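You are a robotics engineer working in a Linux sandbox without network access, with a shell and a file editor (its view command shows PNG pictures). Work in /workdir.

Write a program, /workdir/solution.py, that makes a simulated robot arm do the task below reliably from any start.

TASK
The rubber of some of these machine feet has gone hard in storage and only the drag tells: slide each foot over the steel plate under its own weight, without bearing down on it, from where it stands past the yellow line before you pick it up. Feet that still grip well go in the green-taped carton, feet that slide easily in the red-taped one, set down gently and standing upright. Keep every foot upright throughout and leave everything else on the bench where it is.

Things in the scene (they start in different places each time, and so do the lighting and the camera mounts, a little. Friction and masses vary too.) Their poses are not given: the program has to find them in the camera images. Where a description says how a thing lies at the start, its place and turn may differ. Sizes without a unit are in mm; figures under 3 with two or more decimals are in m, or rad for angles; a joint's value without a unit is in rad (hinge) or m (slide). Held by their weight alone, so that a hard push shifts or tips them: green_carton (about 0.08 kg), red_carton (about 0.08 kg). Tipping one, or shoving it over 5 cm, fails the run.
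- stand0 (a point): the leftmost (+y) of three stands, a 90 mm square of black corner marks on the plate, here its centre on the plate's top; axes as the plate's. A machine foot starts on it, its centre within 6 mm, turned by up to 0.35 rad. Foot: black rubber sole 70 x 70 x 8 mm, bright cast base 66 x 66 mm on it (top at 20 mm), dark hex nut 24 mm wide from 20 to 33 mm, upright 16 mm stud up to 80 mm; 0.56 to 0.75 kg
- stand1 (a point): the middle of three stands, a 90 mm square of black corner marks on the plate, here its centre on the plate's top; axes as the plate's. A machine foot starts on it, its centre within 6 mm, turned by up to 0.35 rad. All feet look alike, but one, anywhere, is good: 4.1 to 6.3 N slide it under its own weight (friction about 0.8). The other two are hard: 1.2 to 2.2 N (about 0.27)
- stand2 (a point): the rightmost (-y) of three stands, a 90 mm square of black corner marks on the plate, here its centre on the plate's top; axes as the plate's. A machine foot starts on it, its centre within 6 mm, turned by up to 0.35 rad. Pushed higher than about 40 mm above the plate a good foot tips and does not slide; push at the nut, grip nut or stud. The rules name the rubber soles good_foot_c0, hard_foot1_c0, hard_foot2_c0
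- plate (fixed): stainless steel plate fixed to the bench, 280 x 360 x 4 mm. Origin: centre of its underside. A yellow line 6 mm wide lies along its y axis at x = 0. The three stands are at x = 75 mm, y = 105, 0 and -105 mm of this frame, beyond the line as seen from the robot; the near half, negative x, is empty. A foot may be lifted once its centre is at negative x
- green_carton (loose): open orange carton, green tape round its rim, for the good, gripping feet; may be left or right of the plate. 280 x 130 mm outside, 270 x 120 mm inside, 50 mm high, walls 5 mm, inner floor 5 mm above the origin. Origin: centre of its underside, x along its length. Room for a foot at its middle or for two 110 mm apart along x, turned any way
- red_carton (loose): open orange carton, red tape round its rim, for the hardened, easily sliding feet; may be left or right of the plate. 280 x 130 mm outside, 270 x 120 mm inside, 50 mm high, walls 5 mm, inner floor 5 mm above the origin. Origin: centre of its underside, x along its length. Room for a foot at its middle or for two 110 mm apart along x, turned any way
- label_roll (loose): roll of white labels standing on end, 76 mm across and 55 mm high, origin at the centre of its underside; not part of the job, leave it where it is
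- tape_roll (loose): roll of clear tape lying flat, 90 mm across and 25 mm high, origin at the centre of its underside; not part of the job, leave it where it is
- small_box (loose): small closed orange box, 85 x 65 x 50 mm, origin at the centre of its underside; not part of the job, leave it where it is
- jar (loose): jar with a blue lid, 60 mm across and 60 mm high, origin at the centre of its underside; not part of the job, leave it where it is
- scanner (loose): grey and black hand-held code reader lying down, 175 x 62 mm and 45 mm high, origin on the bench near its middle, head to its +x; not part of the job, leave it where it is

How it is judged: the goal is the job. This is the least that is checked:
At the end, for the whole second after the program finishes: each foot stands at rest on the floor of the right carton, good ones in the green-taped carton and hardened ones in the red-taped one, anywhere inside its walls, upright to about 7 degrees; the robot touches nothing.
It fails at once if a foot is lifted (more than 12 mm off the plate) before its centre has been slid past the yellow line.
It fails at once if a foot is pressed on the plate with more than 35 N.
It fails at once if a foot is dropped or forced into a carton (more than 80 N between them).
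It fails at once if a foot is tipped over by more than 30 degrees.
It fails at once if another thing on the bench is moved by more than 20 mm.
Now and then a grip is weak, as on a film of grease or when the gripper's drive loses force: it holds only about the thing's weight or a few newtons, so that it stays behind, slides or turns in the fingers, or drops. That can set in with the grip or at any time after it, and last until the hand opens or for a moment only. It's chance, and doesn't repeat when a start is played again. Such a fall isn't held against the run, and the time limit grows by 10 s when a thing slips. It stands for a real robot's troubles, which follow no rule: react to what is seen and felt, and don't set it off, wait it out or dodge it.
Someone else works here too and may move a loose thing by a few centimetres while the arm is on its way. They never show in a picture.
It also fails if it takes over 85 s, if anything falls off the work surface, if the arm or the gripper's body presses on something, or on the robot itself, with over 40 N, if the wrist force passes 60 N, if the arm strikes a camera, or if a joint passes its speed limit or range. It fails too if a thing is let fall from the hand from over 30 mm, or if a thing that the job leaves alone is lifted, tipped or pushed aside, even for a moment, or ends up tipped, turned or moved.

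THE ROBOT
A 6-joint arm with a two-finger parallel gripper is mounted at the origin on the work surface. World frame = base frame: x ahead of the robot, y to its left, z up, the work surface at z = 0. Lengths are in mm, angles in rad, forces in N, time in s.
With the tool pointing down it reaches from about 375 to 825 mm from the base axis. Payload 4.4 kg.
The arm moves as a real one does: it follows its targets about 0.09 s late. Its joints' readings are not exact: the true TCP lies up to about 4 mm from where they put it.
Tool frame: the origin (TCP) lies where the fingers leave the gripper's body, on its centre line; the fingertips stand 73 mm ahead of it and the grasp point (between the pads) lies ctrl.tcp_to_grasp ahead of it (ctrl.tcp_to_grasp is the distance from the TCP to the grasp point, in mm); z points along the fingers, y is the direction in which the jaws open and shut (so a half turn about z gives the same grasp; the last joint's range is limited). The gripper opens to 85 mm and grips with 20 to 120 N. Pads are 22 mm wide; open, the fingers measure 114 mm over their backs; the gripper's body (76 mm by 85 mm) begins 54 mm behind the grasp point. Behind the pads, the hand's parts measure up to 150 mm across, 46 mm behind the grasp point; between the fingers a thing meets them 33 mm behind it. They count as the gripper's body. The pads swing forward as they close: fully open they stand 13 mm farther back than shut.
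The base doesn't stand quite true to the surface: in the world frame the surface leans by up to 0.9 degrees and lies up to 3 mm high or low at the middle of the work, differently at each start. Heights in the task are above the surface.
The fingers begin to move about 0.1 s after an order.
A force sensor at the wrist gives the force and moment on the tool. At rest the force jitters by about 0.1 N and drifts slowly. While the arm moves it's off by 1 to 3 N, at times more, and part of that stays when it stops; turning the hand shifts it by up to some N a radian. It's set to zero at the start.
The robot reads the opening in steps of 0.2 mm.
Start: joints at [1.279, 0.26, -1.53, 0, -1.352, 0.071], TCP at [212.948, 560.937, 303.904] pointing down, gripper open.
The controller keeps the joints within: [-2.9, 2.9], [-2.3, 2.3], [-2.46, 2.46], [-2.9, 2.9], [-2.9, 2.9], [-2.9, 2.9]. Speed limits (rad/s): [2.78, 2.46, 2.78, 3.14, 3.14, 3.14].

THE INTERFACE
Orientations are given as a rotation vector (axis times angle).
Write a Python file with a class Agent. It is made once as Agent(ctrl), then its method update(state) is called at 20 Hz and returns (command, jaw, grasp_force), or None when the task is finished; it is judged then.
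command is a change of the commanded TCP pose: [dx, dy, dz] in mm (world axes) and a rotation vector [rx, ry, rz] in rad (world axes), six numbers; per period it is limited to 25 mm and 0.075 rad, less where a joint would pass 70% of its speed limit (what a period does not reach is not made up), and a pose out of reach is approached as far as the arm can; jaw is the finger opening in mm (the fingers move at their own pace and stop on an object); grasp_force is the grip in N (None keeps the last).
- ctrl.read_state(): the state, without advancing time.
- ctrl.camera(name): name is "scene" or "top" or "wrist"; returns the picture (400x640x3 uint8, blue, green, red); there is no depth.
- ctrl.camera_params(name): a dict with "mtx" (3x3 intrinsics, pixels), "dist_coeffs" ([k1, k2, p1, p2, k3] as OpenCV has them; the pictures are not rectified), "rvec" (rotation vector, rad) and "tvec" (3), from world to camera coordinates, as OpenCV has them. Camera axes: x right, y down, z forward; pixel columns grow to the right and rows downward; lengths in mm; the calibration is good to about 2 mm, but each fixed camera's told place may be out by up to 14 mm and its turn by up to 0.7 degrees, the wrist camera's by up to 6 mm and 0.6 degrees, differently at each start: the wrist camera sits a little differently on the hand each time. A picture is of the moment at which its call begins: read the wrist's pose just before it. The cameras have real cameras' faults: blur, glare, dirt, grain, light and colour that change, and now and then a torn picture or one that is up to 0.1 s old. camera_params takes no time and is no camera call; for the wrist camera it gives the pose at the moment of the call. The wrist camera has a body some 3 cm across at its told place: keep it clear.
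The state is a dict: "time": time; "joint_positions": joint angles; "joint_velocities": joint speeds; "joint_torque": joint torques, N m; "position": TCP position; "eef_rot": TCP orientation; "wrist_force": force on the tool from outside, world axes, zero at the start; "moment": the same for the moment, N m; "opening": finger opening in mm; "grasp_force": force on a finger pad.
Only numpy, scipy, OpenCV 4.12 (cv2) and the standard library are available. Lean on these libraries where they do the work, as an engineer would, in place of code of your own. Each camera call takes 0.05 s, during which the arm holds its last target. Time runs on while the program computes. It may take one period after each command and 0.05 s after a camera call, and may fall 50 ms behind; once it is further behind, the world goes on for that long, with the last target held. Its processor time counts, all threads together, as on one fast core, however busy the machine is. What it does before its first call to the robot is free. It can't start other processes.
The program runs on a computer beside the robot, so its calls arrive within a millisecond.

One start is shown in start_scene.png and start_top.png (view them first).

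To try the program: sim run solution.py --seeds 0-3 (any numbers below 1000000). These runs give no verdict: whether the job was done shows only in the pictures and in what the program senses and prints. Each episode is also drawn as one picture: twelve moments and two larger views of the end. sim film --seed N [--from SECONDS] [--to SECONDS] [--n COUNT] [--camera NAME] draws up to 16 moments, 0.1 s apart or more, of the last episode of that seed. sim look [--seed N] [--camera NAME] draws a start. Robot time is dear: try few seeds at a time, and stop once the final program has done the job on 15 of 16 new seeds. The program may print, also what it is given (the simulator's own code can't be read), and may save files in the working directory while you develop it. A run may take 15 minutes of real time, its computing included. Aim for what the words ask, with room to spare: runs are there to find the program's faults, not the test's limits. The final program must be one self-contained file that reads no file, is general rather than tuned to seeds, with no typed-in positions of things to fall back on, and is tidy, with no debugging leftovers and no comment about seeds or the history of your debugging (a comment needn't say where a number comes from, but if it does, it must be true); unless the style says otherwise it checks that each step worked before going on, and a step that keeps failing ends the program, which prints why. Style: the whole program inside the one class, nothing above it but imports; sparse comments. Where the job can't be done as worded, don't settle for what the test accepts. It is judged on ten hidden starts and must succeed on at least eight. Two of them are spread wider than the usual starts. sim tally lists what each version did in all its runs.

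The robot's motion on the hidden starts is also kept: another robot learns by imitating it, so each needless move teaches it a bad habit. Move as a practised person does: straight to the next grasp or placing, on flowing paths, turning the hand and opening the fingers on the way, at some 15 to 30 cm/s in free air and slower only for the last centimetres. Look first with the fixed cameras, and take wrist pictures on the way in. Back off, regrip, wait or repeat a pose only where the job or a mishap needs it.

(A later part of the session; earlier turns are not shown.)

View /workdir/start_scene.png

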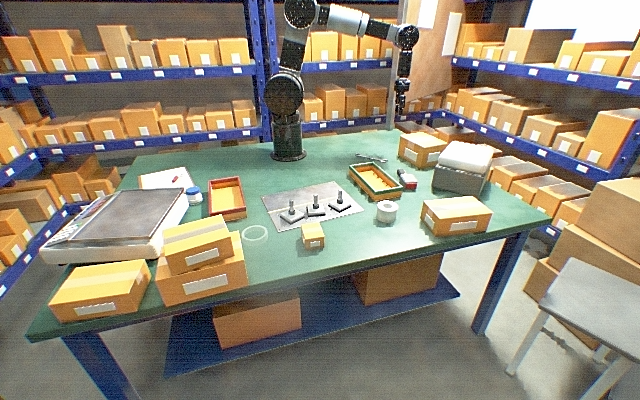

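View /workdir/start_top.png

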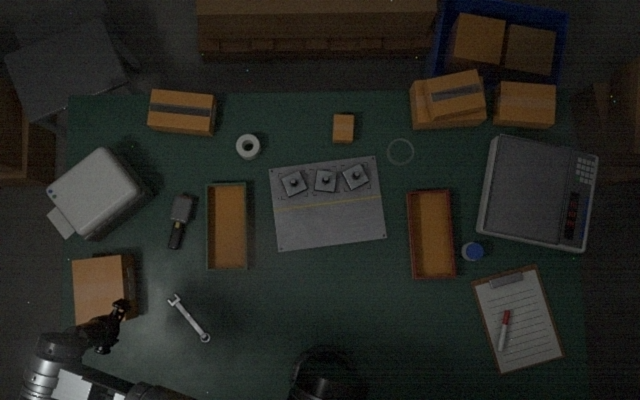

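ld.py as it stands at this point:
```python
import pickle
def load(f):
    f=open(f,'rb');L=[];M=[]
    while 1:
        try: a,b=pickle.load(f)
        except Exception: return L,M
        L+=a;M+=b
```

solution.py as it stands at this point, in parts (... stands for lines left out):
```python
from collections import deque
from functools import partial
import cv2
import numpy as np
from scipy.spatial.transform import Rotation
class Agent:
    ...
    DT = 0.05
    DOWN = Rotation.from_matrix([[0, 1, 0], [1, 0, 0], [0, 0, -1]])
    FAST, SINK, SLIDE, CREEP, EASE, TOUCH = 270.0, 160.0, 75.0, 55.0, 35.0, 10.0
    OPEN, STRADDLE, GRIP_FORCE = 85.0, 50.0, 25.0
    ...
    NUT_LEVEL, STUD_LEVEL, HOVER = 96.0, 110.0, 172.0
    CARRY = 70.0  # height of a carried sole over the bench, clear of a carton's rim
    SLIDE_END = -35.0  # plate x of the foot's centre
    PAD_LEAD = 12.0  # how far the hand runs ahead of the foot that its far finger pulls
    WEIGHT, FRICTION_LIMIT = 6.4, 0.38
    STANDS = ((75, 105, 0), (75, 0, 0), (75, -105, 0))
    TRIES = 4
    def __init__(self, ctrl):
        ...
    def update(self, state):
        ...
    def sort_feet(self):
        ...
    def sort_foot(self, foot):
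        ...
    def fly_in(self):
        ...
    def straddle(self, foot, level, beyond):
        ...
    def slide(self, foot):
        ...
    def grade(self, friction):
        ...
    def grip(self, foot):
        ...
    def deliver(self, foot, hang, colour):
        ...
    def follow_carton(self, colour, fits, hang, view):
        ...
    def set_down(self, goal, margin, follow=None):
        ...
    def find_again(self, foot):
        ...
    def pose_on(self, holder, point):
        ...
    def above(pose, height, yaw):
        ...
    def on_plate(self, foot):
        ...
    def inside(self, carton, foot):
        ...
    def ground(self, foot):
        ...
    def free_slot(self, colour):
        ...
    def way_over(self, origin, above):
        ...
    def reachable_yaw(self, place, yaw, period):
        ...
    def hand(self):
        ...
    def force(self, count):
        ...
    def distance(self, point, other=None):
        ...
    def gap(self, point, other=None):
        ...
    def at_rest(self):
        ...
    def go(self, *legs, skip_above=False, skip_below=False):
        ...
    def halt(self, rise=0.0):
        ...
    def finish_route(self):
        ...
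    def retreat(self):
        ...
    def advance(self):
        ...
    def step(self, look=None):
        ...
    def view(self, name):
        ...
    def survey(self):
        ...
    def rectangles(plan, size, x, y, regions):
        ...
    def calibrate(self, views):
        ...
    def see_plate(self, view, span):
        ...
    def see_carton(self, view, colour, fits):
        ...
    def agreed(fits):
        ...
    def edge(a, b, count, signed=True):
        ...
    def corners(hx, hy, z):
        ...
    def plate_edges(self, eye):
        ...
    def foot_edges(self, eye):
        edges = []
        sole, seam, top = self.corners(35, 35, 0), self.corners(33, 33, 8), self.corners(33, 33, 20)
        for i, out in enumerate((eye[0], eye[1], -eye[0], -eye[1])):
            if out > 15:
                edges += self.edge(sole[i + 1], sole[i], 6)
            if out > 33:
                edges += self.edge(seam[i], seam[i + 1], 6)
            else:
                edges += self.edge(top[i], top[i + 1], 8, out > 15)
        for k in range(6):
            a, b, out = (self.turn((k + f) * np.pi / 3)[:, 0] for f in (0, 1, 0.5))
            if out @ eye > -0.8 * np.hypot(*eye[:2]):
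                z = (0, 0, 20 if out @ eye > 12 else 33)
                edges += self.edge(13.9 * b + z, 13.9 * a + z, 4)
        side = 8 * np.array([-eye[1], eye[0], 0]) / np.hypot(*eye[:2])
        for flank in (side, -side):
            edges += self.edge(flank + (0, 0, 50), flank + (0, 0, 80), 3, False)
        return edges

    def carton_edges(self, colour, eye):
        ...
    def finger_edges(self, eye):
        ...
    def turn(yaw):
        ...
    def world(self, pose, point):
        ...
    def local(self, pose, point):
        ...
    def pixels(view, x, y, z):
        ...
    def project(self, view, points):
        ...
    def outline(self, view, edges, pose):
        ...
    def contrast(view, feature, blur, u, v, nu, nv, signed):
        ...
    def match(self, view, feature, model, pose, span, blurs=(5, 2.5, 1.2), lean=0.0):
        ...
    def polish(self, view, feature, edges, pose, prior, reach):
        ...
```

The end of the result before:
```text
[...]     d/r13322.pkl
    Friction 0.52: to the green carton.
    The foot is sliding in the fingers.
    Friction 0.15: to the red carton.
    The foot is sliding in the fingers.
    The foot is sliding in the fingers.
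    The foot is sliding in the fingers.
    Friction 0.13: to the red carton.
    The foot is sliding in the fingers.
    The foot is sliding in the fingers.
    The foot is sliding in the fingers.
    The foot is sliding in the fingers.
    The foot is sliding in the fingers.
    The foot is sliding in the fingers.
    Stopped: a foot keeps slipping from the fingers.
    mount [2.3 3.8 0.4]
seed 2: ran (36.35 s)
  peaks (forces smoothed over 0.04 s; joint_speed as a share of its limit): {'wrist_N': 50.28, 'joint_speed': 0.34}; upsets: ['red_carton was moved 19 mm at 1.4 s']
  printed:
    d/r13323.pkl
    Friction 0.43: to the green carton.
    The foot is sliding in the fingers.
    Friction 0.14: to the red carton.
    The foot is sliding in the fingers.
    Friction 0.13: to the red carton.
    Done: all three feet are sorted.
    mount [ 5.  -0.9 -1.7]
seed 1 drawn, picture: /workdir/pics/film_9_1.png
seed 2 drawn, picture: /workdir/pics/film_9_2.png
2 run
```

```bash
cd /workdir; python3 an.py d/r13322.pkl 2.9 11.5
```

View /workdir/a.png

```text
straddle  2.90 [ 79.3 106.  169.7   0.1] e[-0.3 -1.1 15.8] F[-0.3  0.6 -0.3] o50.1 g0.0
     >> 2.90 foot_edges () [584.37  82.45   1.74   0.13   0.     0.  ] s=0.40 cpu=15
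straddle  3.00 [ 82.4 106.3 169.6   0.1] e[ 2.5 -0.4 23. ] F[-0.5  0.2  0.6] o50.1 g0.0
straddle  3.05 [ 84.6 106.6 168.    0.1] e[ 4.5  0.  29.2] F[0.5 0.  1. ] o50.1 g0.0
straddle  3.10 [ 86.4 106.8 163.3   0.1] e[ 6.3  0.4 38.8] F[0.6 0.4 1.5] o50.1 g0.0
     >> 3.10 foot_edges () [584.33  82.45   1.74   0.13   0.     0.  ] s=0.39 cpu=12
straddle  3.20 [ 84.7 106.6 144.8   0.1] e[ 4.7  0.  26.2] F[ 1.2  0.5 -0.6] o50.1 g0.0
straddle  3.25 [ 82.6 106.4 134.4   0.1] e[ 2.6 -0.4 20.6] F[ 0.7  1.1 -0.8] o50.1 g0.0
slide     3.30 [ 80.9 106.2 124.2   0.1] e[ 1.1 -0.8 14.3] F[ 0.4  0.8 -0.8] o50.1 g0.0
slide     3.35 [ 79.1 106.  115.3   0.1] e[-0.5 -1.2  8.4] F[-0.4 -0.2 -1.1] o50.1 g0.0
slide     3.40 [ 77.8 105.8 108.5   0.1] e[-1.4 -1.4  4. ] F[ 0.3  0.1 -0.6] o50.1 g0.0
slide     3.45 [ 77.3 105.8 104.    0.1] e[-1.3 -1.4  1.4] F[ 0.1  0.6 -0.4] o50.1 g0.0
slide     3.50 [ 77.5 105.8 101.5   0.1] e[-0.1 -1.3  0.4] F[ 0.3  0.7 -0.9] o50.1 g0.0
slide     3.55 [ 78.  105.9 100.6   0.1] e[ 1.6 -1.   0.6] F[ 0.7  0.8 -0.2] o50.1 g0.0
slide     3.60 [ 78.  106.2  99.8   0.1] e[ 3.  -0.6  0.6] F[ 0.9  0.6 -0.2] o50.1 g0.0
slide     3.65 [ 77.1 106.7  98.6   0.1] e[3.7 0.  0.1] F[ 0.7  0.6 -0.4] o50.1 g0.0
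slide     3.70 [ 75.7 107.1  97.5   0.1] e[ 3.9  0.4 -0.4] F[ 0.5  0.5 -0.5] o50.1 g0.0
slide     3.75 [ 73.9 107.2  96.7   0.1] e[ 3.8  0.5 -0.6] F[ 1.1  0.7 -0.3] o50.1 g0.0
slide     3.80 [ 72.1 107.3  96.3   0.1] e[ 3.6  0.5 -0.3] F[ 0.7  0.6 -0.3] o50.1 g0.0
slide     3.85 [ 70.5 107.3  96.4   0.1] e[3.6 0.6 0.3] F[ 0.5  0.8 -0.4] o50.1 g0.0
slide     3.90 [ 69.  107.4  96.7   0.1] e[4.  0.6 1.2] F[0.1 0.6 0.1] o50.1 g0.0
slide     3.95 [ 67.7 107.4  97.    0.1] e[4.8 0.8 1.9] F[ 0.2  0.4 -0.3] o50.1 g0.0
slide     4.00 [ 66.4 107.4  97.1   0.1] e[5.9 0.9 2.3] F[ 0.4  0.7 -0.1] o50.1 g0.0
slide     4.05 [ 64.9 107.5  96.9   0.1] e[7.2 1.1 2.2] F[0.6 0.9 0.1] o50.1 g0.0
slide     4.10 [ 62.8 107.5  96.4   0.1] e[8.4 1.2 1.6] F[ 0.5  0.7 -0.2] o50.1 g0.0
slide     4.15 [ 60.3 107.4  95.8   0.1] e[9.5 1.3 0.7] F[8.3 1.2 3.3] o50.1 g4.3
slide     4.20 [ 58.  107.5  95.5   0.1] e[10.9  1.5 -0.1] F[11.   0.8 11. ] o50.1 g5.1
slide     4.25 [ 55.1 107.5  95.5   0.1] e[11.7  1.6 -0.5] F[9.3 1.  8.3] o50.1 g4.3
slide     4.30 [ 51.3 107.5  95.8   0.1] e[11.6  1.5 -0.9] F[5.9 1.2 2.1] o50.1 g2.5
slide     4.35 [ 46.9 107.4  96.1   0.1] e[11.   1.4 -1.3] F[ 3.2  0.8 -1.7] o50.1 g1.3
slide     4.40 [ 42.5 107.4  96.5   0.1] e[10.3  1.3 -1.7] F[ 2.5  0.8 -1.9] o50.1 g1.1
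slide     4.45 [ 38.2 107.3  97.    0.1] e[ 9.8  1.2 -1.8] F[ 2.5  0.6 -2.3] o50.1 g1.1
slide     4.50 [ 34.2 107.3  97.8   0.1] e[ 9.5  1.2 -1.6] F[ 2.7  0.9 -2. ] o50.1 g1.1
slide     4.55 [ 30.6 107.3  98.8   0.1] e[ 9.6  1.2 -1. ] F[ 3.2  0.9 -2.1] o50.1 g1.1
slide     4.60 [ 27.1 107.4  99.8   0.1] e[ 9.8  1.2 -0.4] F[ 3.1  0.5 -2. ] o50.1 g1.1
slide     4.65 [ 23.7 107.4 100.6   0.1] e[10.1  1.3  0.2] F[ 3.2  0.3 -2.2] o50.1 g1.1
slide     4.70 [ 20.1 107.4 101.3   0.1] e[10.4  1.4  0.5] F[ 3.1  0.3 -2.8] o50.1 g1.2
slide     4.75 [ 16.5 107.4 101.6   0.1] e[10.4  1.4  0.5] F[ 3.2  0.9 -2.1] o50.1 g1.2
slide     4.80 [ 12.7 107.4 101.8   0.1] e[10.4  1.4  0.4] F[ 3.1  0.9 -2. ] o50.1 g1.2
slide     4.85 [  8.8 107.4 101.8   0.1] e[10.2  1.3  0.1] F[ 3.3  0.8 -1.9] o50.1 g1.2
slide     4.90 [  4.8 107.4 101.8   0.1] e[10.   1.3 -0.2] F[ 2.7  0.8 -2. ] o50.1 g1.2
slide     4.95 [  1.  107.4 101.9   0.1] e[ 9.9  1.2 -0.4] F[ 2.6  0.3 -2.4] o50.1 g1.2
slide     5.00 [ -2.9 107.3 102.1   0.1] e[ 9.8  1.2 -0.5] F[ 2.2  0.4 -2.2] o50.1 g1.1
slide     5.05 [ -6.4 107.4 102.4   0.1] e[10.   1.2 -0.5] F[4.4 0.9 4. ] o50.1 g2.0
slide     5.10 [ -9.8 107.4 102.9   0.1] e[10.3  1.3 -0.4] F[ 2.9  1.2 -2.6] o50.1 g1.1
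slide     5.15 [-13.9 107.4 103.4   0.1] e[10.   1.3 -0.4] F[ 2.4  0.6 -2. ] o50.1 g1.1
slide     5.20 [-17.7 107.4 103.7   0.1] e[ 9.9  1.2 -0.4] F[ 2.5  0.8 -2.2] o50.1 g1.1
slide     5.25 [-21.3 107.4 104.1   0.1] e[10.   1.3 -0.5] F[ 3.5  1.3 -2.3] o50.1 g1.5
slide     5.30 [-25.2 107.4 104.4   0.1] e[ 9.8  1.2 -0.6] F[ 2.5  0.5 -2.1] o50.1 g1.1
grip      5.35 [-29.1 107.3 104.8   0.1] e[ 9.4  1.2 -0.5] F[ 2.5  0.2 -2.3] o50.1 g1.1
grip      5.40 [-32.8 107.3 105.2   0.1] e[ 8.4  1.1 -0.5] F[ 2.5  0.4 -2.6] o50.1 g1.2
grip      5.45 [-36.3 107.3 105.6   0.1] e[ 6.7  0.9 -0.4] F[ 2.7  0.6 -2.6] o50.1 g1.1
grip      5.50 [-39.6 107.3 106.2   0.1] e[ 4.   0.6 -0.4] F[ 2.4  0.5 -2.2] o50.1 g1.1
grip      5.55 [-42.2 107.4 106.8   0.1] e[ 0.8  0.3 -0.5] F[ 2.5  0.6 -2.1] o50.1 g1.1
grip      5.60 [-43.7 107.4 107.5   0.1] e[-2.1  0.1 -0.6] F[ 1.6  0.9 -2.3] o50.1 g1.0
grip      5.65 [-43.6 107.5 108.5   0.1] e[-3.9 -0.  -0.6] F[ 2.7  1.1 -2.6] o44.2 g1.0
grip      5.70 [-43.3 107.5 108.9   0.1] e[-5.4 -0.2 -1.3] F[9.6 1.4 8.5] o36.9 g4.1
grip      5.75 [-42.6 107.6 109.2   0.1] e[-6.1 -0.1 -2.2] F[6.  1.4 5.2] o29.3 g2.8
grip      5.80 [-40.8 107.8 110.    0.1] e[-5.2  0.2 -2.6] F[6.1 0.7 3.4] o21.9 g2.6
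deliver   5.85 [-39.1 108.1 110.9   0.1] e[-4.   0.6 -3.1] F[-0.5  1.  -7.4] o15.2 g28.7
deliver   5.90 [-38.5 108.2 111.8   0.1] e[-3.5  0.7 -4.3] F[-0.3  0.7 -7.3] o15.2 g28.4
deliver   5.95 [-37.8 108.3 112.6   0.1] e[-2.9  0.9 -6.2] F[-0.3  0.7 -7.5] o15.2 g28.4
deliver   6.00 [-37.2 108.4 113.8   0.1] e[-2.3  1.1 -9.1] F[-0.1  0.1 -7.2] o15.2 g28.4
deliver   6.05 [-37.1 108.4 115.    0.1] e[ -2.2   1.1 -13.2] F[ 0.9  0.4 -7. ] o15.2 g28.4
deliver   6.10 [-37.7 108.3 116.6   0.1] e[ -2.7   0.7 -18.2] F[ 0.3  0.7 -7.7] o15.2 g28.4
deliver   6.15 [-38.6 108.2 119.3   0.1] e[ -3.   -0.4 -22.6] F[ 0.2  0.6 -8.3] o15.2 g28.4
deliver   6.20 [-39.1 108.1 124.    0.1] e[ -2.2  -3.  -25.1] F[-0.5  1.  -8.1] o15.2 g28.4
deliver   6.25 [-39.2 108.1 130.8   0.1] e[  4.  -14.  -30.8] F[ 0.5  1.1 -7.9] o15.2 g28.4
     >> 6.25 foot_edges () [470.92  68.8   18.16   0.19   0.     0.  ] s=0.33 cpu=15
deliver   6.35 [-38.1  110.   148.6    0.09] e[ 10.  -20.6 -17.6] F[ 1.1 -1.5 -6.8] o15.2 g28.4
deliver   6.40 [-38.2  114.2  156.9    0.08] e[ 15.4 -26.8 -12.6] F[ 0.5 -1.3 -7.2] o15.2 g28.4
deliver   6.45 [-39.2  121.9  165.3    0.07] e[ 20.  -30.3  -6.3] F[ 0.7 -1.7 -7.2] o15.2 g28.4
deliver   6.50 [-40.4  132.4  172.9    0.05] e[ 24.3 -31.5   0.1] F[ 1.7 -1.1 -6.1] o15.2 g28.4
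deliver   6.55 [-43.4  144.6  178.6    0.01] e[ 33.5 -43.    4.6] F[ 2.  -0.3 -4.6] o15.2 g28.5
     >> 6.55 foot_edges () [466.13 105.62  65.35   0.15   0.     0.  ] s=0.30 cpu=13
deliver   6.65 [-54.4  170.6  183.6   -0.01] e[ 26.7 -30.    9.2] F[-0.   0.1 -6. ] o15.2 g28.5
deliver   6.70 [-60.   181.7  184.1   -0.03] e[ 26.8 -31.1   9. ] F[-0.4 -2.4 -5.8] o15.2 g28.5
deliver   6.75 [-66.1  194.1  183.8   -0.05] e[ 26.2 -31.1   7.8] F[ 0.9  0.  -6.3] o15.2 g28.4
deliver   6.80 [-72.5  206.9  183.4   -0.07] e[ 25.2 -30.6   6.3] F[-0.5  1.  -8.3] o15.2 g28.4
deliver   6.85 [-78.9  219.8  183.3   -0.11] e[ 30.7 -41.    3.7] F[ 0.6 -0.3 -7.9] o15.2 g28.4
     >> 6.85 foot_edges () [422.4  177.69  72.33   0.05   0.     0.  ] s=0.32 cpu=20
deliver   6.95 [-90.7  245.5  184.5   -0.13] e[ 22.  -26.6   3.7] F[-1.4  1.1 -6.8] o15.2 g28.4
deliver   7.00 [-95.5  256.1  185.6   -0.14] e[ 20.9 -24.7   3.9] F[ 0.2 -0.6 -7. ] o15.2 g28.4
deliver   7.05 [-100.9   267.4   186.7    -0.15] e[ 21.  -24.2   3.4] F[ 1.3 -0.  -7.1] o15.2 g28.4
     >> 7.05 carton_edges ('green',) [360.72 257.7    5.64  -0.05   0.     0.  ] s=0.39 cpu=34
     >> 7.05 foot_edges () [395.56 223.14  76.29  -0.02   0.     0.  ] s=0.33 cpu=11
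deliver   7.15 [-111.3   287.3   187.9    -0.15] e[11.3 -8.1  3.7] F[-1.1  3.3 -6.6] o15.2 g28.4
deliver   7.20 [-114.6   292.8   188.1    -0.15] e[10.  -4.8  2.8] F[-0.8  1.4 -7.2] o15.2 g28.4
set_down  7.25 [-117.2   296.7   188.5    -0.14] e[11.7 -3.7  1.8] F[-0.3  0.6 -7.4] o15.2 g28.4
     >> 7.25 carton_edges ('green',) [362.28 254.16   1.8   -0.04   0.     0.  ] s=0.49 cpu=35
     >> 7.25 foot_edges () [375.9  250.39  77.49  -0.06   0.     0.  ] s=0.32 cpu=11
set_down  7.35 [-120.9   302.    190.6    -0.14] e[9.2 0.4 4.9] F[-0.2  0.6 -6.3] o15.2 g28.4
set_down  7.40 [-122.5   303.2   191.3    -0.14] e[8.3 1.3 8.3] F[ 0.6  0.3 -6.2] o15.2 g28.4
set_down  7.45 [-124.7   303.9   191.     -0.14] e[ 6.1  2.5 18.8] F[ 0.8  1.1 -5.4] o15.2 g28.4
     >> 7.45 carton_edges ('green',) [360.59 253.74   1.31  -0.04   0.     0.  ] s=0.46 cpu=51
set_down  7.55 [-130.4   302.9   186.7    -0.14] e[ 0.5  1.6 21.4] F[-2.9 -1.9 -7.1] o15.2 g28.4
set_down  7.60 [-130.2   303.1   183.3    -0.14] e[ 0.6  2.5 24.7] F[-0.  -0.5 -5.8] o15.2 g28.5
set_down  7.65 [-129.3   303.8   178.1    -0.14] e[ 1.8  4.1 30.4] F[ 0.5  0.1 -5.1] o15.2 g28.5
     >> 7.65 carton_edges ('green',) [362.11 253.88   1.61  -0.04   0.     0.  ] s=0.49 cpu=33
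set_down  7.75 [-130.9   302.6   162.8    -0.14] e[ 0.3  3.  19.1] F[-0.6 -1.  -6.2] o15.2 g28.4
set_down  7.80 [-132.2   301.7   155.3    -0.14] e[-0.9  2.  14.8] F[-0.8 -0.3 -6.2] o15.2 g28.4
set_down  7.85 [-132.9   301.2   148.3    -0.14] e[-1.8  1.5 10.5] F[-0.5  1.2 -7.6] o15.2 g28.4
set_down  7.90 [-133.5   300.6   142.4    -0.14] e[-2.6  0.7  7. ] F[-0.3  0.2 -7.6] o15.2 g28.4
set_down  7.95 [-133.7   299.9   138.     -0.14] e[-3.   0.   4.4] F[ 0.3  0.  -7.3] o15.2 g28.4
set_down  8.00 [-133.3   299.7   135.     -0.14] e[-2.8 -0.2  2.8] F[-0.2  0.2 -7.2] o15.2 g28.4
set_down  8.05 [-132.5   299.7   133.2    -0.14] e[-2.2 -0.1  2. ] F[-0.1  0.7 -7.4] o15.2 g28.4
set_down  8.10 [-131.8   299.8   132.2    -0.14] e[-1.4  0.   1.7] F[-0.   0.3 -6.9] o15.2 g28.4
set_down  8.15 [-131.1   299.9   131.7    -0.14] e[-0.8  0.2  1.8] F[ 0.3  0.2 -6.9] o15.2 g28.4
set_down  8.20 [-130.5   300.1   131.6    -0.14] e[-0.2  0.5  2.1] F[ 0.3  0.6 -7. ] o15.2 g28.4
set_down  8.25 [-130.    300.3   131.6    -0.14] e[0.2 0.7 2.6] F[-0.1  0.4 -6.9] o15.2 g28.4
set_down  8.30 [-129.7   300.5   131.6    -0.14] e[0.6 0.9 3.1] F[-0.1  0.3 -6.6] o15.2 g28.4
set_down  8.35 [-129.4   300.7   131.6    -0.14] e[0.9 1.2 3.6] F[ 0.1  0.2 -6.6] o15.2 g28.4
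set_down  8.40 [-129.2   300.8   131.3    -0.14] e[1.  1.3 3.9] F[ 0.6  0.5 -6.2] o15.2 g28.4
set_down  8.45 [-129.3   300.7   130.7    -0.14] e[0.9 1.2 3.7] F[ 0.5  0.5 -6.8] o15.2 g28.4
set_down  8.50 [-129.7   300.4   129.7    -0.14] e[0.6 0.9 3.2] F[ 0.3  0.3 -6.7] o15.2 g28.4
set_down  8.55 [-130.1   300.2   128.6    -0.14] e[0.2 0.6 2.6] F[-0.1  0.4 -6.7] o15.2 g28.4
set_down  8.60 [-130.4   299.9   127.6    -0.14] e[-0.1  0.3  2.1] F[-0.2  0.6 -7.1] o15.2 g28.4
set_down  8.65 [-130.6   299.8   126.7    -0.14] e[-0.3  0.2  1.8] F[-0.1  0.3 -6.9] o15.2 g28.4
set_down  8.70 [-130.6   299.8   126.1    -0.14] e[-0.3  0.2  1.6] F[-0.   0.2 -7. ] o15.2 g28.4
set_down  8.75 [-130.6   299.8   125.5    -0.14] e[-0.3  0.2  1.5] F[ 0.2  0.3 -6.8] o15.2 g28.4
set_down  8.80 [-130.5   299.9   125.1    -0.14] e[-0.2  0.3  1.6] F[ 0.1  0.3 -7. ] o15.2 g28.4
set_down  8.85 [-130.4   299.9   124.7    -0.14] e[-0.1  0.3  1.7] F[ 0.2  0.3 -6.7] o15.2 g28.4
set_down  8.90 [-130.3   300.    124.3    -0.14] e[-0.1  0.4  1.8] F[-0.   0.3 -6.6] o15.2 g28.4
set_down  8.95 [-130.3   300.    123.9    -0.14] e[-0.   0.4  1.9] F[ 0.   0.3 -6.8] o15.2 g28.4
set_down  9.00 [-130.3   300.    123.4    -0.14] e[-0.   0.4  2. ] F[ 0.1  0.2 -6.7] o15.2 g28.4
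set_down  9.05 [-130.3   300.    123.     -0.14] e[-0.   0.4  2. ] F[ 0.3  0.3 -6.9] o15.2 g28.4
set_down  9.10 [-130.3   300.    122.5    -0.14] e[-0.   0.4  2. ] F[ 0.1  0.1 -6.8] o15.2 g28.4
set_down  9.15 [-130.3   300.    122.     -0.14] e[-0.   0.4  2. ] F[ 0.3  0.2 -6.5] o15.2 g28.4
set_down  9.20 [-130.3   300.    121.4    -0.14] e[-0.   0.4  2. ] F[ 0.3  0.3 -6.5] o15.2 g28.4
set_down  9.25 [-130.3   300.    120.9    -0.14] e[-0.   0.4  1.9] F[ 0.4  0.4 -6.7] o15.2 g28.4
set_down  9.30 [-130.3   300.    120.4    -0.14] e[-0.1  0.4  1.9] F[ 0.2  0.5 -6.7] o15.2 g28.4
set_down  9.35 [-130.4   300.    119.8    -0.14] e[-0.1  0.4  1.8] F[ 0.   0.2 -6.7] o15.2 g28.4
set_down  9.40 [-130.4   300.    119.3    -0.14] e[-0.1  0.4  1.8] F[ 0.   0.4 -6.9] o15.2 g28.4
set_down  9.45 [-130.4   300.    118.8    -0.14] e[-0.1  0.4  1.8] F[ 0.1  0.3 -6.7] o15.2 g28.4
set_down  9.50 [-130.4   300.    118.3    -0.14] e[-0.1  0.4  1.8] F[ 0.2  0.3 -6.9] o15.2 g28.4
set_down  9.55 [-130.4   300.    117.8    -0.14] e[-0.1  0.4  1.8] F[ 0.3  0.5 -6.7] o15.2 g28.4
set_down  9.60 [-130.3   300.    117.3    -0.14] e[-0.1  0.4  1.9] F[ 0.2  0.5 -6.6] o15.2 g28.4
set_down  9.65 [-130.3   300.    116.9    -0.14] e[-0.1  0.4  1.9] F[ 0.3  0.2 -6.6] o15.2 g28.4
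set_down  9.70 [-130.3   300.    116.4    -0.14] e[-0.   0.4  1.9] F[ 0.3  0.3 -6.5] o15.2 g28.4
set_down  9.75 [-130.3   300.    115.9    -0.14] e[-0.   0.4  1.9] F[ 0.2  0.4 -6.3] o15.2 g28.4
set_down  9.80 [-130.3   300.    115.4    -0.14] e[-0.   0.4  1.9] F[-0.1  0.1 -6.3] o15.2 g28.4
set_down  9.85 [-130.3   300.    114.9    -0.14] e[-0.   0.4  1.9] F[-0.1  0.2 -6.6] o15.2 g28.4
set_down  9.90 [-130.2   299.8   114.4    -0.14] e[0.1 0.2 1.9] F[ 0.   0.1 -6.8] o15.2 g28.4
set_down  9.95 [-130.1   299.8   113.9    -0.14] e[0.2 0.2 1.9] F[ 0.   0.2 -6.9] o15.2 g28.4
set_down  10.00 [-130.1   299.8   113.4    -0.14] e[0.2 0.2 1.9] F[ 0.1  0.3 -6.9] o15.2 g28.4
set_down  10.05 [-130.1   299.8   112.9    -0.14] e[ 0.   0.  -0.5] F[ 1.3  1.1 -1.1] o15.2 g29.0
set_down  10.10 [-129.9   299.9   112.7    -0.14] e[ 0.2  0.1 -0.8] F[ 4.9  0.  13.4] o15.2 g31.1
set_down  10.15 [-129.8   299.7   112.6    -0.14] e[ 0.3 -0.  -0.8] F[ 4.4  3.6 15.1] o15.2 g31.3
set_down  10.20 [-129.8   299.6   112.5    -0.14] e[ 0.3 -0.2 -0.9] F[1.  0.6 1. ] o21.1 g0.0
set_down  10.25 [-129.8   299.5   112.5    -0.14] e[ 0.3 -0.2 -1.1] F[0.5 0.2 0.3] o28.5 g0.0
set_down  10.30 [-129.8   299.5   112.5    -0.14] e[ 0.3 -0.2 -2. ] F[0.4 0.2 0.1] o36.0 g0.0
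set_down  10.35 [-129.8   299.5   112.5    -0.14] e[ 0.3 -0.2 -4.2] F[0.2 0.1 0.2] o43.4 g0.0
set_down  10.40 [-129.8   299.5   112.5    -0.14] e[ 0.3 -0.2 -8.3] F[0.4 0.4 0.1] o49.4 g0.0
set_down  10.45 [-130.5   299.1   112.7    -0.14] e[ -0.4  -0.8 -14.2] F[0.7 0.7 0.3] o49.9 g0.0
set_down  10.50 [-132.1   297.9   113.8    -0.14] e[ -1.9  -2.  -21. ] F[ 0.8  0.4 -0.7] o50.1 g0.0
set_down  10.55 [-133.9   296.7   116.4    -0.14] e[ -3.5  -3.5 -27.4] F[ 0.4 -0.1 -1.2] o50.1 g0.0
straddle  10.60 [-135.5   295.6   121.3    -0.14] e[ -5.1  -4.5 -31.6] F[ 0.8  0.  -1.4] o50.1 g0.0
straddle  10.65 [-135.9   295.3   129.     -0.14] e[ -6.3  -3.9 -32.1] F[ 0.1 -0.1 -1.2] o50.1 g0.0
straddle  10.70 [-135.3   295.7   138.6    -0.13] e[ -7.7  -1.3 -28.6] F[-0.2 -0.1  0.1] o50.1 g0.0
straddle  10.75 [-133.9   296.3   149.2    -0.13] e[ -9.9   3.6 -22.3] F[-0.1  0.8 -0.4] o50.1 g0.0
straddle  10.80 [-131.6   296.3   159.3    -0.13] e[-12.8   9.9 -14.5] F[-0.9  1.7  0.3] o50.1 g0.0
straddle  10.85 [-128.3   294.7   167.9    -0.12] e[-16.3  16.6  -6.8] F[-1.1  1.9  1.5] o50.1 g0.0
straddle  10.90 [-123.7   290.9   174.2    -0.11] e[-19.5  22.6  -0.6] F[-0.4  1.6  1.6] o50.1 g0.0
straddle  10.95 [-118.2  284.6  177.8   -0.1] e[-21.9  26.9   3.2] F[0.1 1.9 1.9] o50.1 g0.0
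straddle  11.00 [-111.7   275.9   179.5    -0.09] e[-23.5  29.2   5. ] F[-0.2  0.1  0.7] o50.1 g0.0
straddle  11.05 [-104.7   265.6   180.     -0.09] e[-24.3  29.7   5.7] F[-0.8  0.6  1.3] o50.1 g0.0
straddle  11.10 [-97.3  254.2  179.7   -0.08] e[-24.6  29.3   5.6] F[-0.2  0.3  0.6] o50.1 g0.0
straddle  11.15 [-89.8  242.4  178.9   -0.07] e[-24.9  28.6   5.1] F[ 0.6  0.3 -0.3] o50.1 g0.0
straddle  11.20 [-82.3  230.8  178.1   -0.06] e[-25.   28.    4.4] F[-0.1  0.5  0.5] o50.1 g0.0
straddle  11.25 [-74.7  219.3  177.3   -0.05] e[-25.2  27.6   3.8] F[0.9 0.7 0.5] o50.1 g0.0
straddle  11.30 [-67.1  208.1  176.7   -0.04] e[-25.3  27.4   3.4] F[-0.2  1.2  0.2] o50.1 g0.0
straddle  11.35 [-59.4  197.   176.2   -0.03] e[-25.4  27.3   3.2] F[ 0.7  1.4 -0.1] o50.1 g0.0
straddle  11.40 [-51.6  186.   175.9   -0.02] e[-25.4  27.3   3.1] F[ 0.7  0.1 -1.1] o50.1 g0.0
straddle  11.45 [-43.7  175.   175.8   -0.02] e[-25.3  27.4   3.1] F[ 0.4 -0.1 -0.4] o50.1 g0.0
straddle  11.50 [-35.8  164.   175.7   -0.01] e[-25.2  27.4   3.2] F[ 0.3  0.3 -0.2] o50.1 g0.0
```

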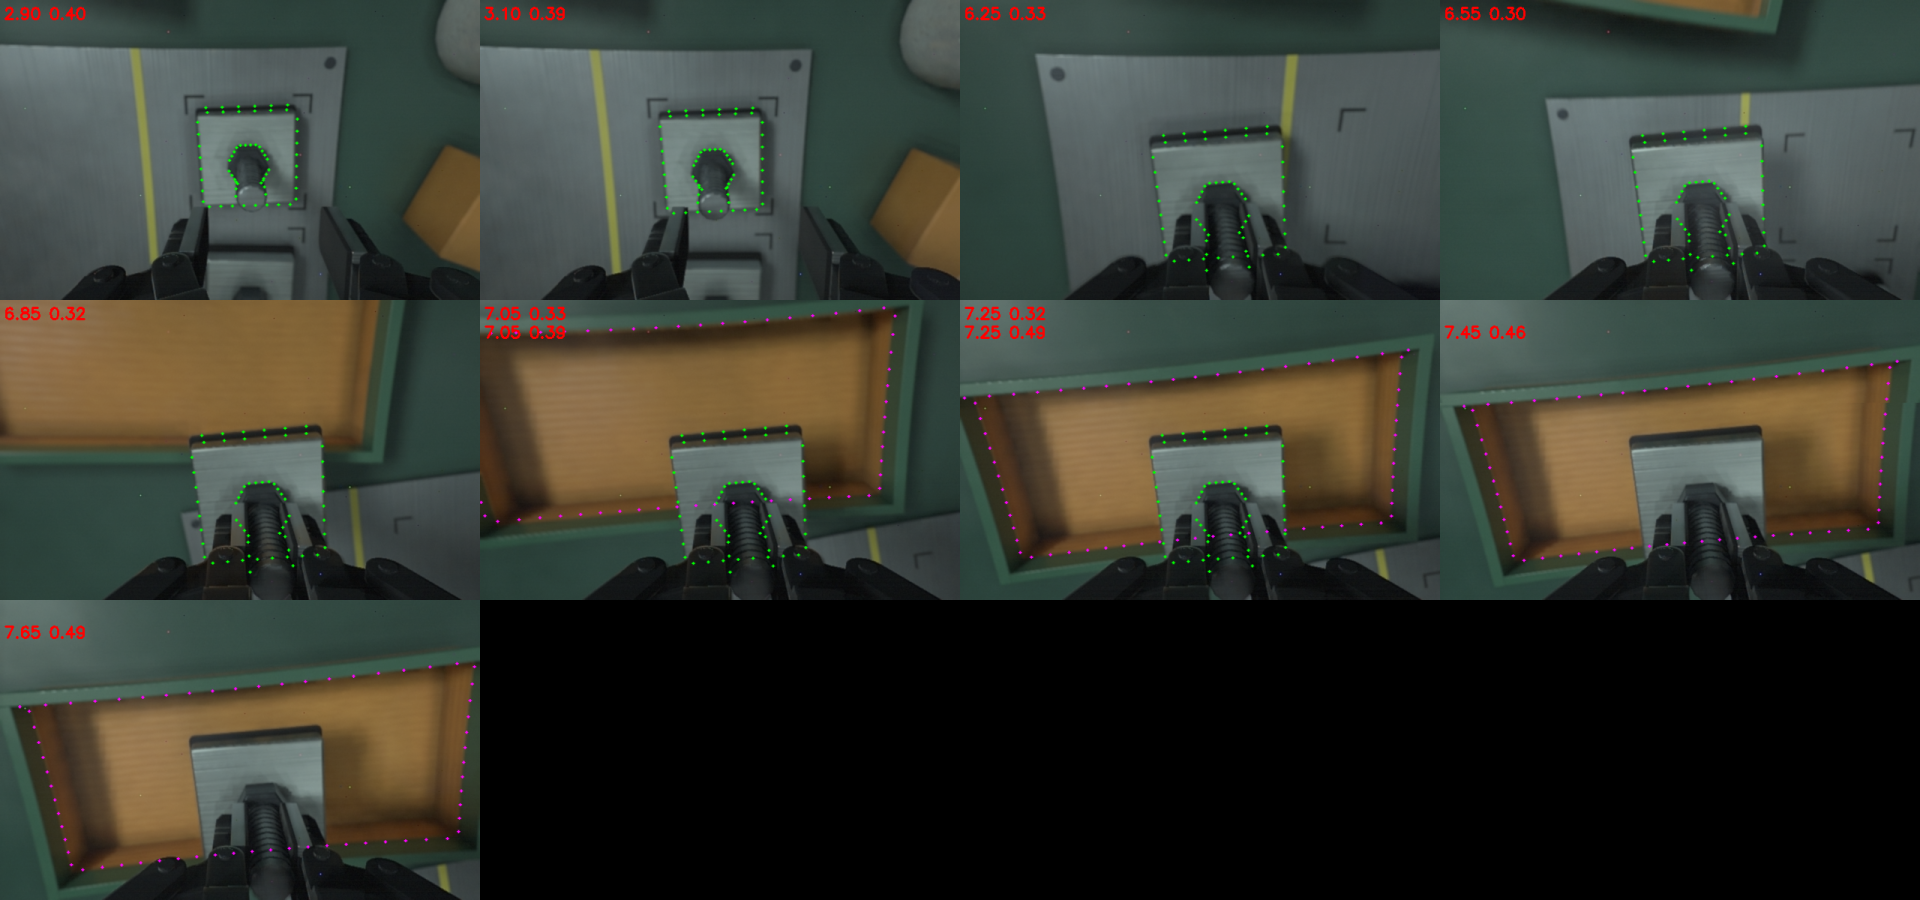

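```bash
cd /workdir; cat > sm.py <<'E'
import sys,numpy as np,itertools
from ld import load
from solution import Agent
A=Agent.__new__(Agent);np.set_printoptions(precision=1,suppress=True,linewidth=220)
for f in sys.argv[1:]:
    L,M=load(f);print('==',f);z0=0
    for tag,g in itertools.groupby(L,key=lambda l:l[0]):
        g=list(g);F=np.array([l[1]['wrist_force'] for l in g]);P=np.array([l[1]['position'] for l in g]);t0,t1=g[0][1]['time'],g[-1][1]['time'];G=np.array([l[1]['grasp_force'] for l in g])
        s='%-10s %.2f %.2fs Fz[%.1f %.1f] Fxy %.1f'%(tag,t0,t1-t0+.05,F[:,2].min(),F[:,2].max(),np.hypot(F[:,0],F[:,1]).max())
        ms=[m for m in M if t0-.06<=m['t']<t1-.04]
        if tag=='slide': k=G>.1;s+=' pad %.2f fz %.1f base %s npress %d/%d tilt %s'%(2*np.median(G[k]),np.median(F[k,2]),np.median(F[~k][-8:],0),(F[k,2]-np.median(F[~k,2])>1.5).sum(),k.sum(),g[0][4][4:]*57)
        if tag=='deliver': s+=' hang0 %.1f'%(P[0,2]-A.world(g[0][4],(*A.local(g[0][4],P[0])[:2],0))[2]);h=float(s.split()[-1]);s+=' vis %s'%np.array([m['view']['hand'][2]-m['pose'][2]-h for m in ms if 'foot' in m['name']])
        if tag=='set_down':
            c=[m['pose'][2] for m in M if 'carton' in m['name'] and t0-.6<m['t']<t1];k=P[:,2].argmin()
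            s+=' floor err %.1f %s %s'%(P[k,2]-h-5-np.median(c) if c else np.nan,np.array(c),[m['args'] for m in M if m['args'] and t0-.6<m['t']<t1][:1])
        for n in('plate','foot','carton','finger'):
            sc=[round(m['score']*100) for m in ms if n in m['name']]
            if sc: s+=' %s%s'%(n,sc)
        print(s)
E
python3 sm.py d/r13323.pkl d/r13322.pkl 2>&1| head -50
cat > t4.py <<'E'
from solution import *
from ld import load
np.set_printoptions(precision=1,suppress=True,linewidth=220)
src=open('solution.py').read()
for half,sole in [(33,35),(32.5,35),(32,35),(31.5,35),(32,34.5)]:
    ns={};exec(src.replace("self.corners(33, 33, 20)","self.corners(%f, %f, 20)"%(half,half)).replace("corners(35, 35, 0)","corners(%f,%f,0)"%(sole,sole)),ns);A=ns['Agent'].__new__(ns['Agent'])
    for f in ['d/r13322.pkl','d/r13323.pkl']:
        L,M=load(f);T={round(l[1]['time'],2):l for l in L};o=[];sc=[]
        for m in M:
            if m['name']=='foot_edges' and m['t']<30:
                if m['span'][2]>0:
                    p,s=A.match(dict(m['view']),'bright',A.foot_edges,m['guess'],m['span']);o.append(m['view']['hand'][2]-p[2]);sc.append(s)
        print(half,sole,np.array(o),'%.3f'%np.mean(sc))
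E
python3 t4.py
```

```text
== d/r13323.pkl
fly_in     0.00 2.65s Fz[-0.9 1.2] Fxy 2.2 finger[36]
straddle   2.65 1.00s Fz[-0.7 1.8] Fxy 1.1 plate[37, 35, 40] foot[35, 35, 38, 35]
slide      3.65 2.00s Fz[-2.4 4.9] Fxy 6.0 pad 1.88 fz -1.7 base [0.3 0.  0.1] npress 5/23 tilt [-0.4  0.2]
grip       5.65 0.55s Fz[-2.4 3.1] Fxy 4.0
deliver    6.20 2.45s Fz[-7.7 -3.7] Fxy 5.8 hang0 112.0 vis [2.3 1.6 1.8 1.7 4.5 7.4 4.1] foot[31, 34, 30, 30, 32, 31, 31]
set_down   8.65 1.80s Fz[-7.1 0.2] Fxy 2.3 floor err 18.6 [  1.8  -4.6  -4.6 -12.5] [('green',)] foot[32] carton[32, 39, 37, 30]
straddle   10.45 2.20s Fz[-1.5 1.7] Fxy 2.0 plate[36, 39] foot[25, 27, 29, 29]
slide      12.65 2.05s Fz[-1.1 1.4] Fxy 2.3 pad 0.78 fz -0.3 base [ 0.1 -0.1  0.2] npress 0/22 tilt [-0.5  0.2]
grip       14.70 0.80s Fz[-1.0 2.0] Fxy 1.7
deliver    15.50 0.35s Fz[-6.3 7.2] Fxy 0.8 hang0 115.0 vis []
set_down   15.85 3.20s Fz[-6.9 36.3] Fxy 4.3 floor err nan [] [] foot[28]
finish_route 19.05 1.05s Fz[-1.7 1.5] Fxy 0.9
find_again 20.10 0.05s Fz[-0.3 -0.3] Fxy 0.1
straddle   20.15 0.95s Fz[-0.8 1.2] Fxy 0.9 plate[39, 38] foot[28, 27, 30, 29, 29]
finish_route 21.10 0.40s Fz[-0.8 0.2] Fxy 0.9
grip       21.50 0.60s Fz[-0.2 0.3] Fxy 0.6
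deliver    22.10 2.10s Fz[-7.3 -4.0] Fxy 3.3 hang0 121.8 vis [5.1 5.2 5.2 5.4 5.8 4.8] foot[29, 28, 24, 22, 29, 29]
set_down   24.20 1.60s Fz[-6.9 58.9] Fxy 5.9 floor err 3.6 [ 7.7 -3.7 -3.6 -0.8] [('red',)] foot[28] carton[58, 49, 49, 45]
straddle   25.80 2.30s Fz[-1.1 2.1] Fxy 1.8 plate[27, 30] foot[35, 37, 37, 38]
slide      28.10 2.00s Fz[-1.0 1.6] Fxy 8.5 pad 0.77 fz -0.1 base [ 0.3 -0.1  0.2] npress 0/22 tilt [0.  1.2]
grip       30.10 0.75s Fz[-1.7 0.6] Fxy 3.4
deliver    30.85 2.00s Fz[-7.9 10.1] Fxy 3.1 hang0 115.5 vis [5.8 1.5 4.2 3.7 0.2 3.5] foot[31, 31, 38, 34, 21, 28] carton[50]
set_down   32.85 1.50s Fz[-7.1 47.7] Fxy 7.6 floor err 2.6 [ 8.5 -1.1 -0.2 -7.3] [('red',)] foot[26] carton[41, 49, 48]
finish_route 34.35 0.70s Fz[-0.6 1.2] Fxy 1.2
sort_feet  35.05 0.05s Fz[-0.2 -0.2] Fxy 0.2
== d/r13322.pkl
fly_in     0.00 2.30s Fz[-1.1 1.2] Fxy 2.1 finger[62]
straddle   2.30 1.00s Fz[-0.8 1.5] Fxy 1.7 plate[30, 42, 39] foot[35, 34, 40, 39]
slide      3.30 2.05s Fz[-2.8 11.0] Fxy 11.0 pad 2.32 fz -2.0 base [ 0.5  0.7 -0.3] npress 5/24 tilt [-1.5 -0.1]
grip       5.35 0.50s Fz[-2.6 8.5] Fxy 9.7
deliver    5.85 1.40s Fz[-8.3 -4.6] Fxy 3.5 hang0 110.2 vis [6.3 6.9 4.6 4.1] foot[33, 30, 32, 33] carton[39]
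set_down   7.25 3.35s Fz[-7.6 15.1] Fxy 5.7 floor err -0.5 [5.6 1.8 1.3 1.6] [('green',)] foot[32] carton[49, 46, 49]
straddle   10.60 2.35s Fz[-1.4 1.9] Fxy 2.2 plate[21, 34, 44] foot[35, 39, 39, 40]
slide      12.95 2.05s Fz[-1.2 1.5] Fxy 3.2 pad 0.89 fz -0.2 base [0.5 0.4 0.1] npress 1/23 tilt [-1.3  0.4]
grip       15.00 0.70s Fz[-2.4 0.3] Fxy 3.5
deliver    15.70 0.40s Fz[-6.7 2.9] Fxy 1.9 hang0 114.9 vis []
set_down   16.10 0.40s Fz[-4.6 1.5] Fxy 1.7 floor err nan [] [] foot[35]
finish_route 16.50 0.65s Fz[-1.8 1.4] Fxy 1.1
find_again 17.15 0.05s Fz[0.1 0.1] Fxy 1.0
straddle   17.20 0.95s Fz[-1.2 1.2] Fxy 1.4 plate[40, 40] foot[43, 38, 41, 41, 34]
finish_route 18.15 0.40s Fz[-0.8 0.2] Fxy 1.0
grip       18.55 0.55s Fz[-0.5 0.1] Fxy 1.4
deliver    19.10 0.40s Fz[-7.3 -5.2] Fxy 1.2 hang0 120.2 vis []
set_down   19.50 3.00s Fz[-7.0 29.3] Fxy 3.6 floor err nan [] [] foot[38]
finish_route 22.50 1.05s Fz[-1.4 1.2] Fxy 1.4
find_again 23.55 0.05s Fz[0.2 0.2] Fxy 0.8
straddle   23.60 0.95s Fz[-0.4 1.3] Fxy 1.9 plate[39, 41] foot[42, 39, 42, 38, 40]
finish_route 24.55 0.40s Fz[-1.2 0.4] Fxy 1.2
grip       24.95 0.55s Fz[-0.4 0.2] Fxy 1.2
33 35 [116.5 117.1 114.8 114.3 114.9 139.7 126.9 126.4 127.1 126.3 124.4 124.9 117.8] 0.315
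33 35 [114.3 113.6 113.8 113.7 116.5 119.4 116.1 118.6 124.2 126.9 127.  127.  127.2 127.6 126.6 127.3] 0.292
32.5 35 [113.8 114.7 113.4 112.5 113.  137.5 124.8 124.7 124.7 124.6 121.9 123.9 125.1] 0.322
32.5 35 [113.7 113.7 114.6 113.8 115.2 115.6 116.  117.7 121.3 124.7 125.2 125.1 125.1 125.2 124.2 124.8] 0.298
32 35 [111.7 112.6 111.2 110.5 110.9 134.6 123.  122.7 122.7 122.6 121.  111.6 121. ] 0.342
32 35 [113.2 112.8 114.  114.6 114.2 115.8 116.3 116.4 119.1 122.8 123.  123.  123.1 123.  121.7 122.4] 0.303
31.5 35 [109.5 110.6 109.4 109.  108.8 132.  120.9 120.7 120.5 120.8 119.3 120.6 119.1] 0.350
31.5 35 [113.1 112.6 113.6 114.  113.3 113.7 115.  116.5 116.8 120.7 121.  121.1 121.2 121.1 119.5 120.3] 0.303
32 34.5 [111.5 112.4 110.9 110.2 110.7 134.3 122.2 122.1 122.2 122.2 120.3 122.5 123.4] 0.328
32 34.5 [111.7 111.7 111.4 112.6 112.  113.2 113.3 114.2 118.8 122.5 122.7 122.8 123.  122.6 121.5 122.3] 0.300
```

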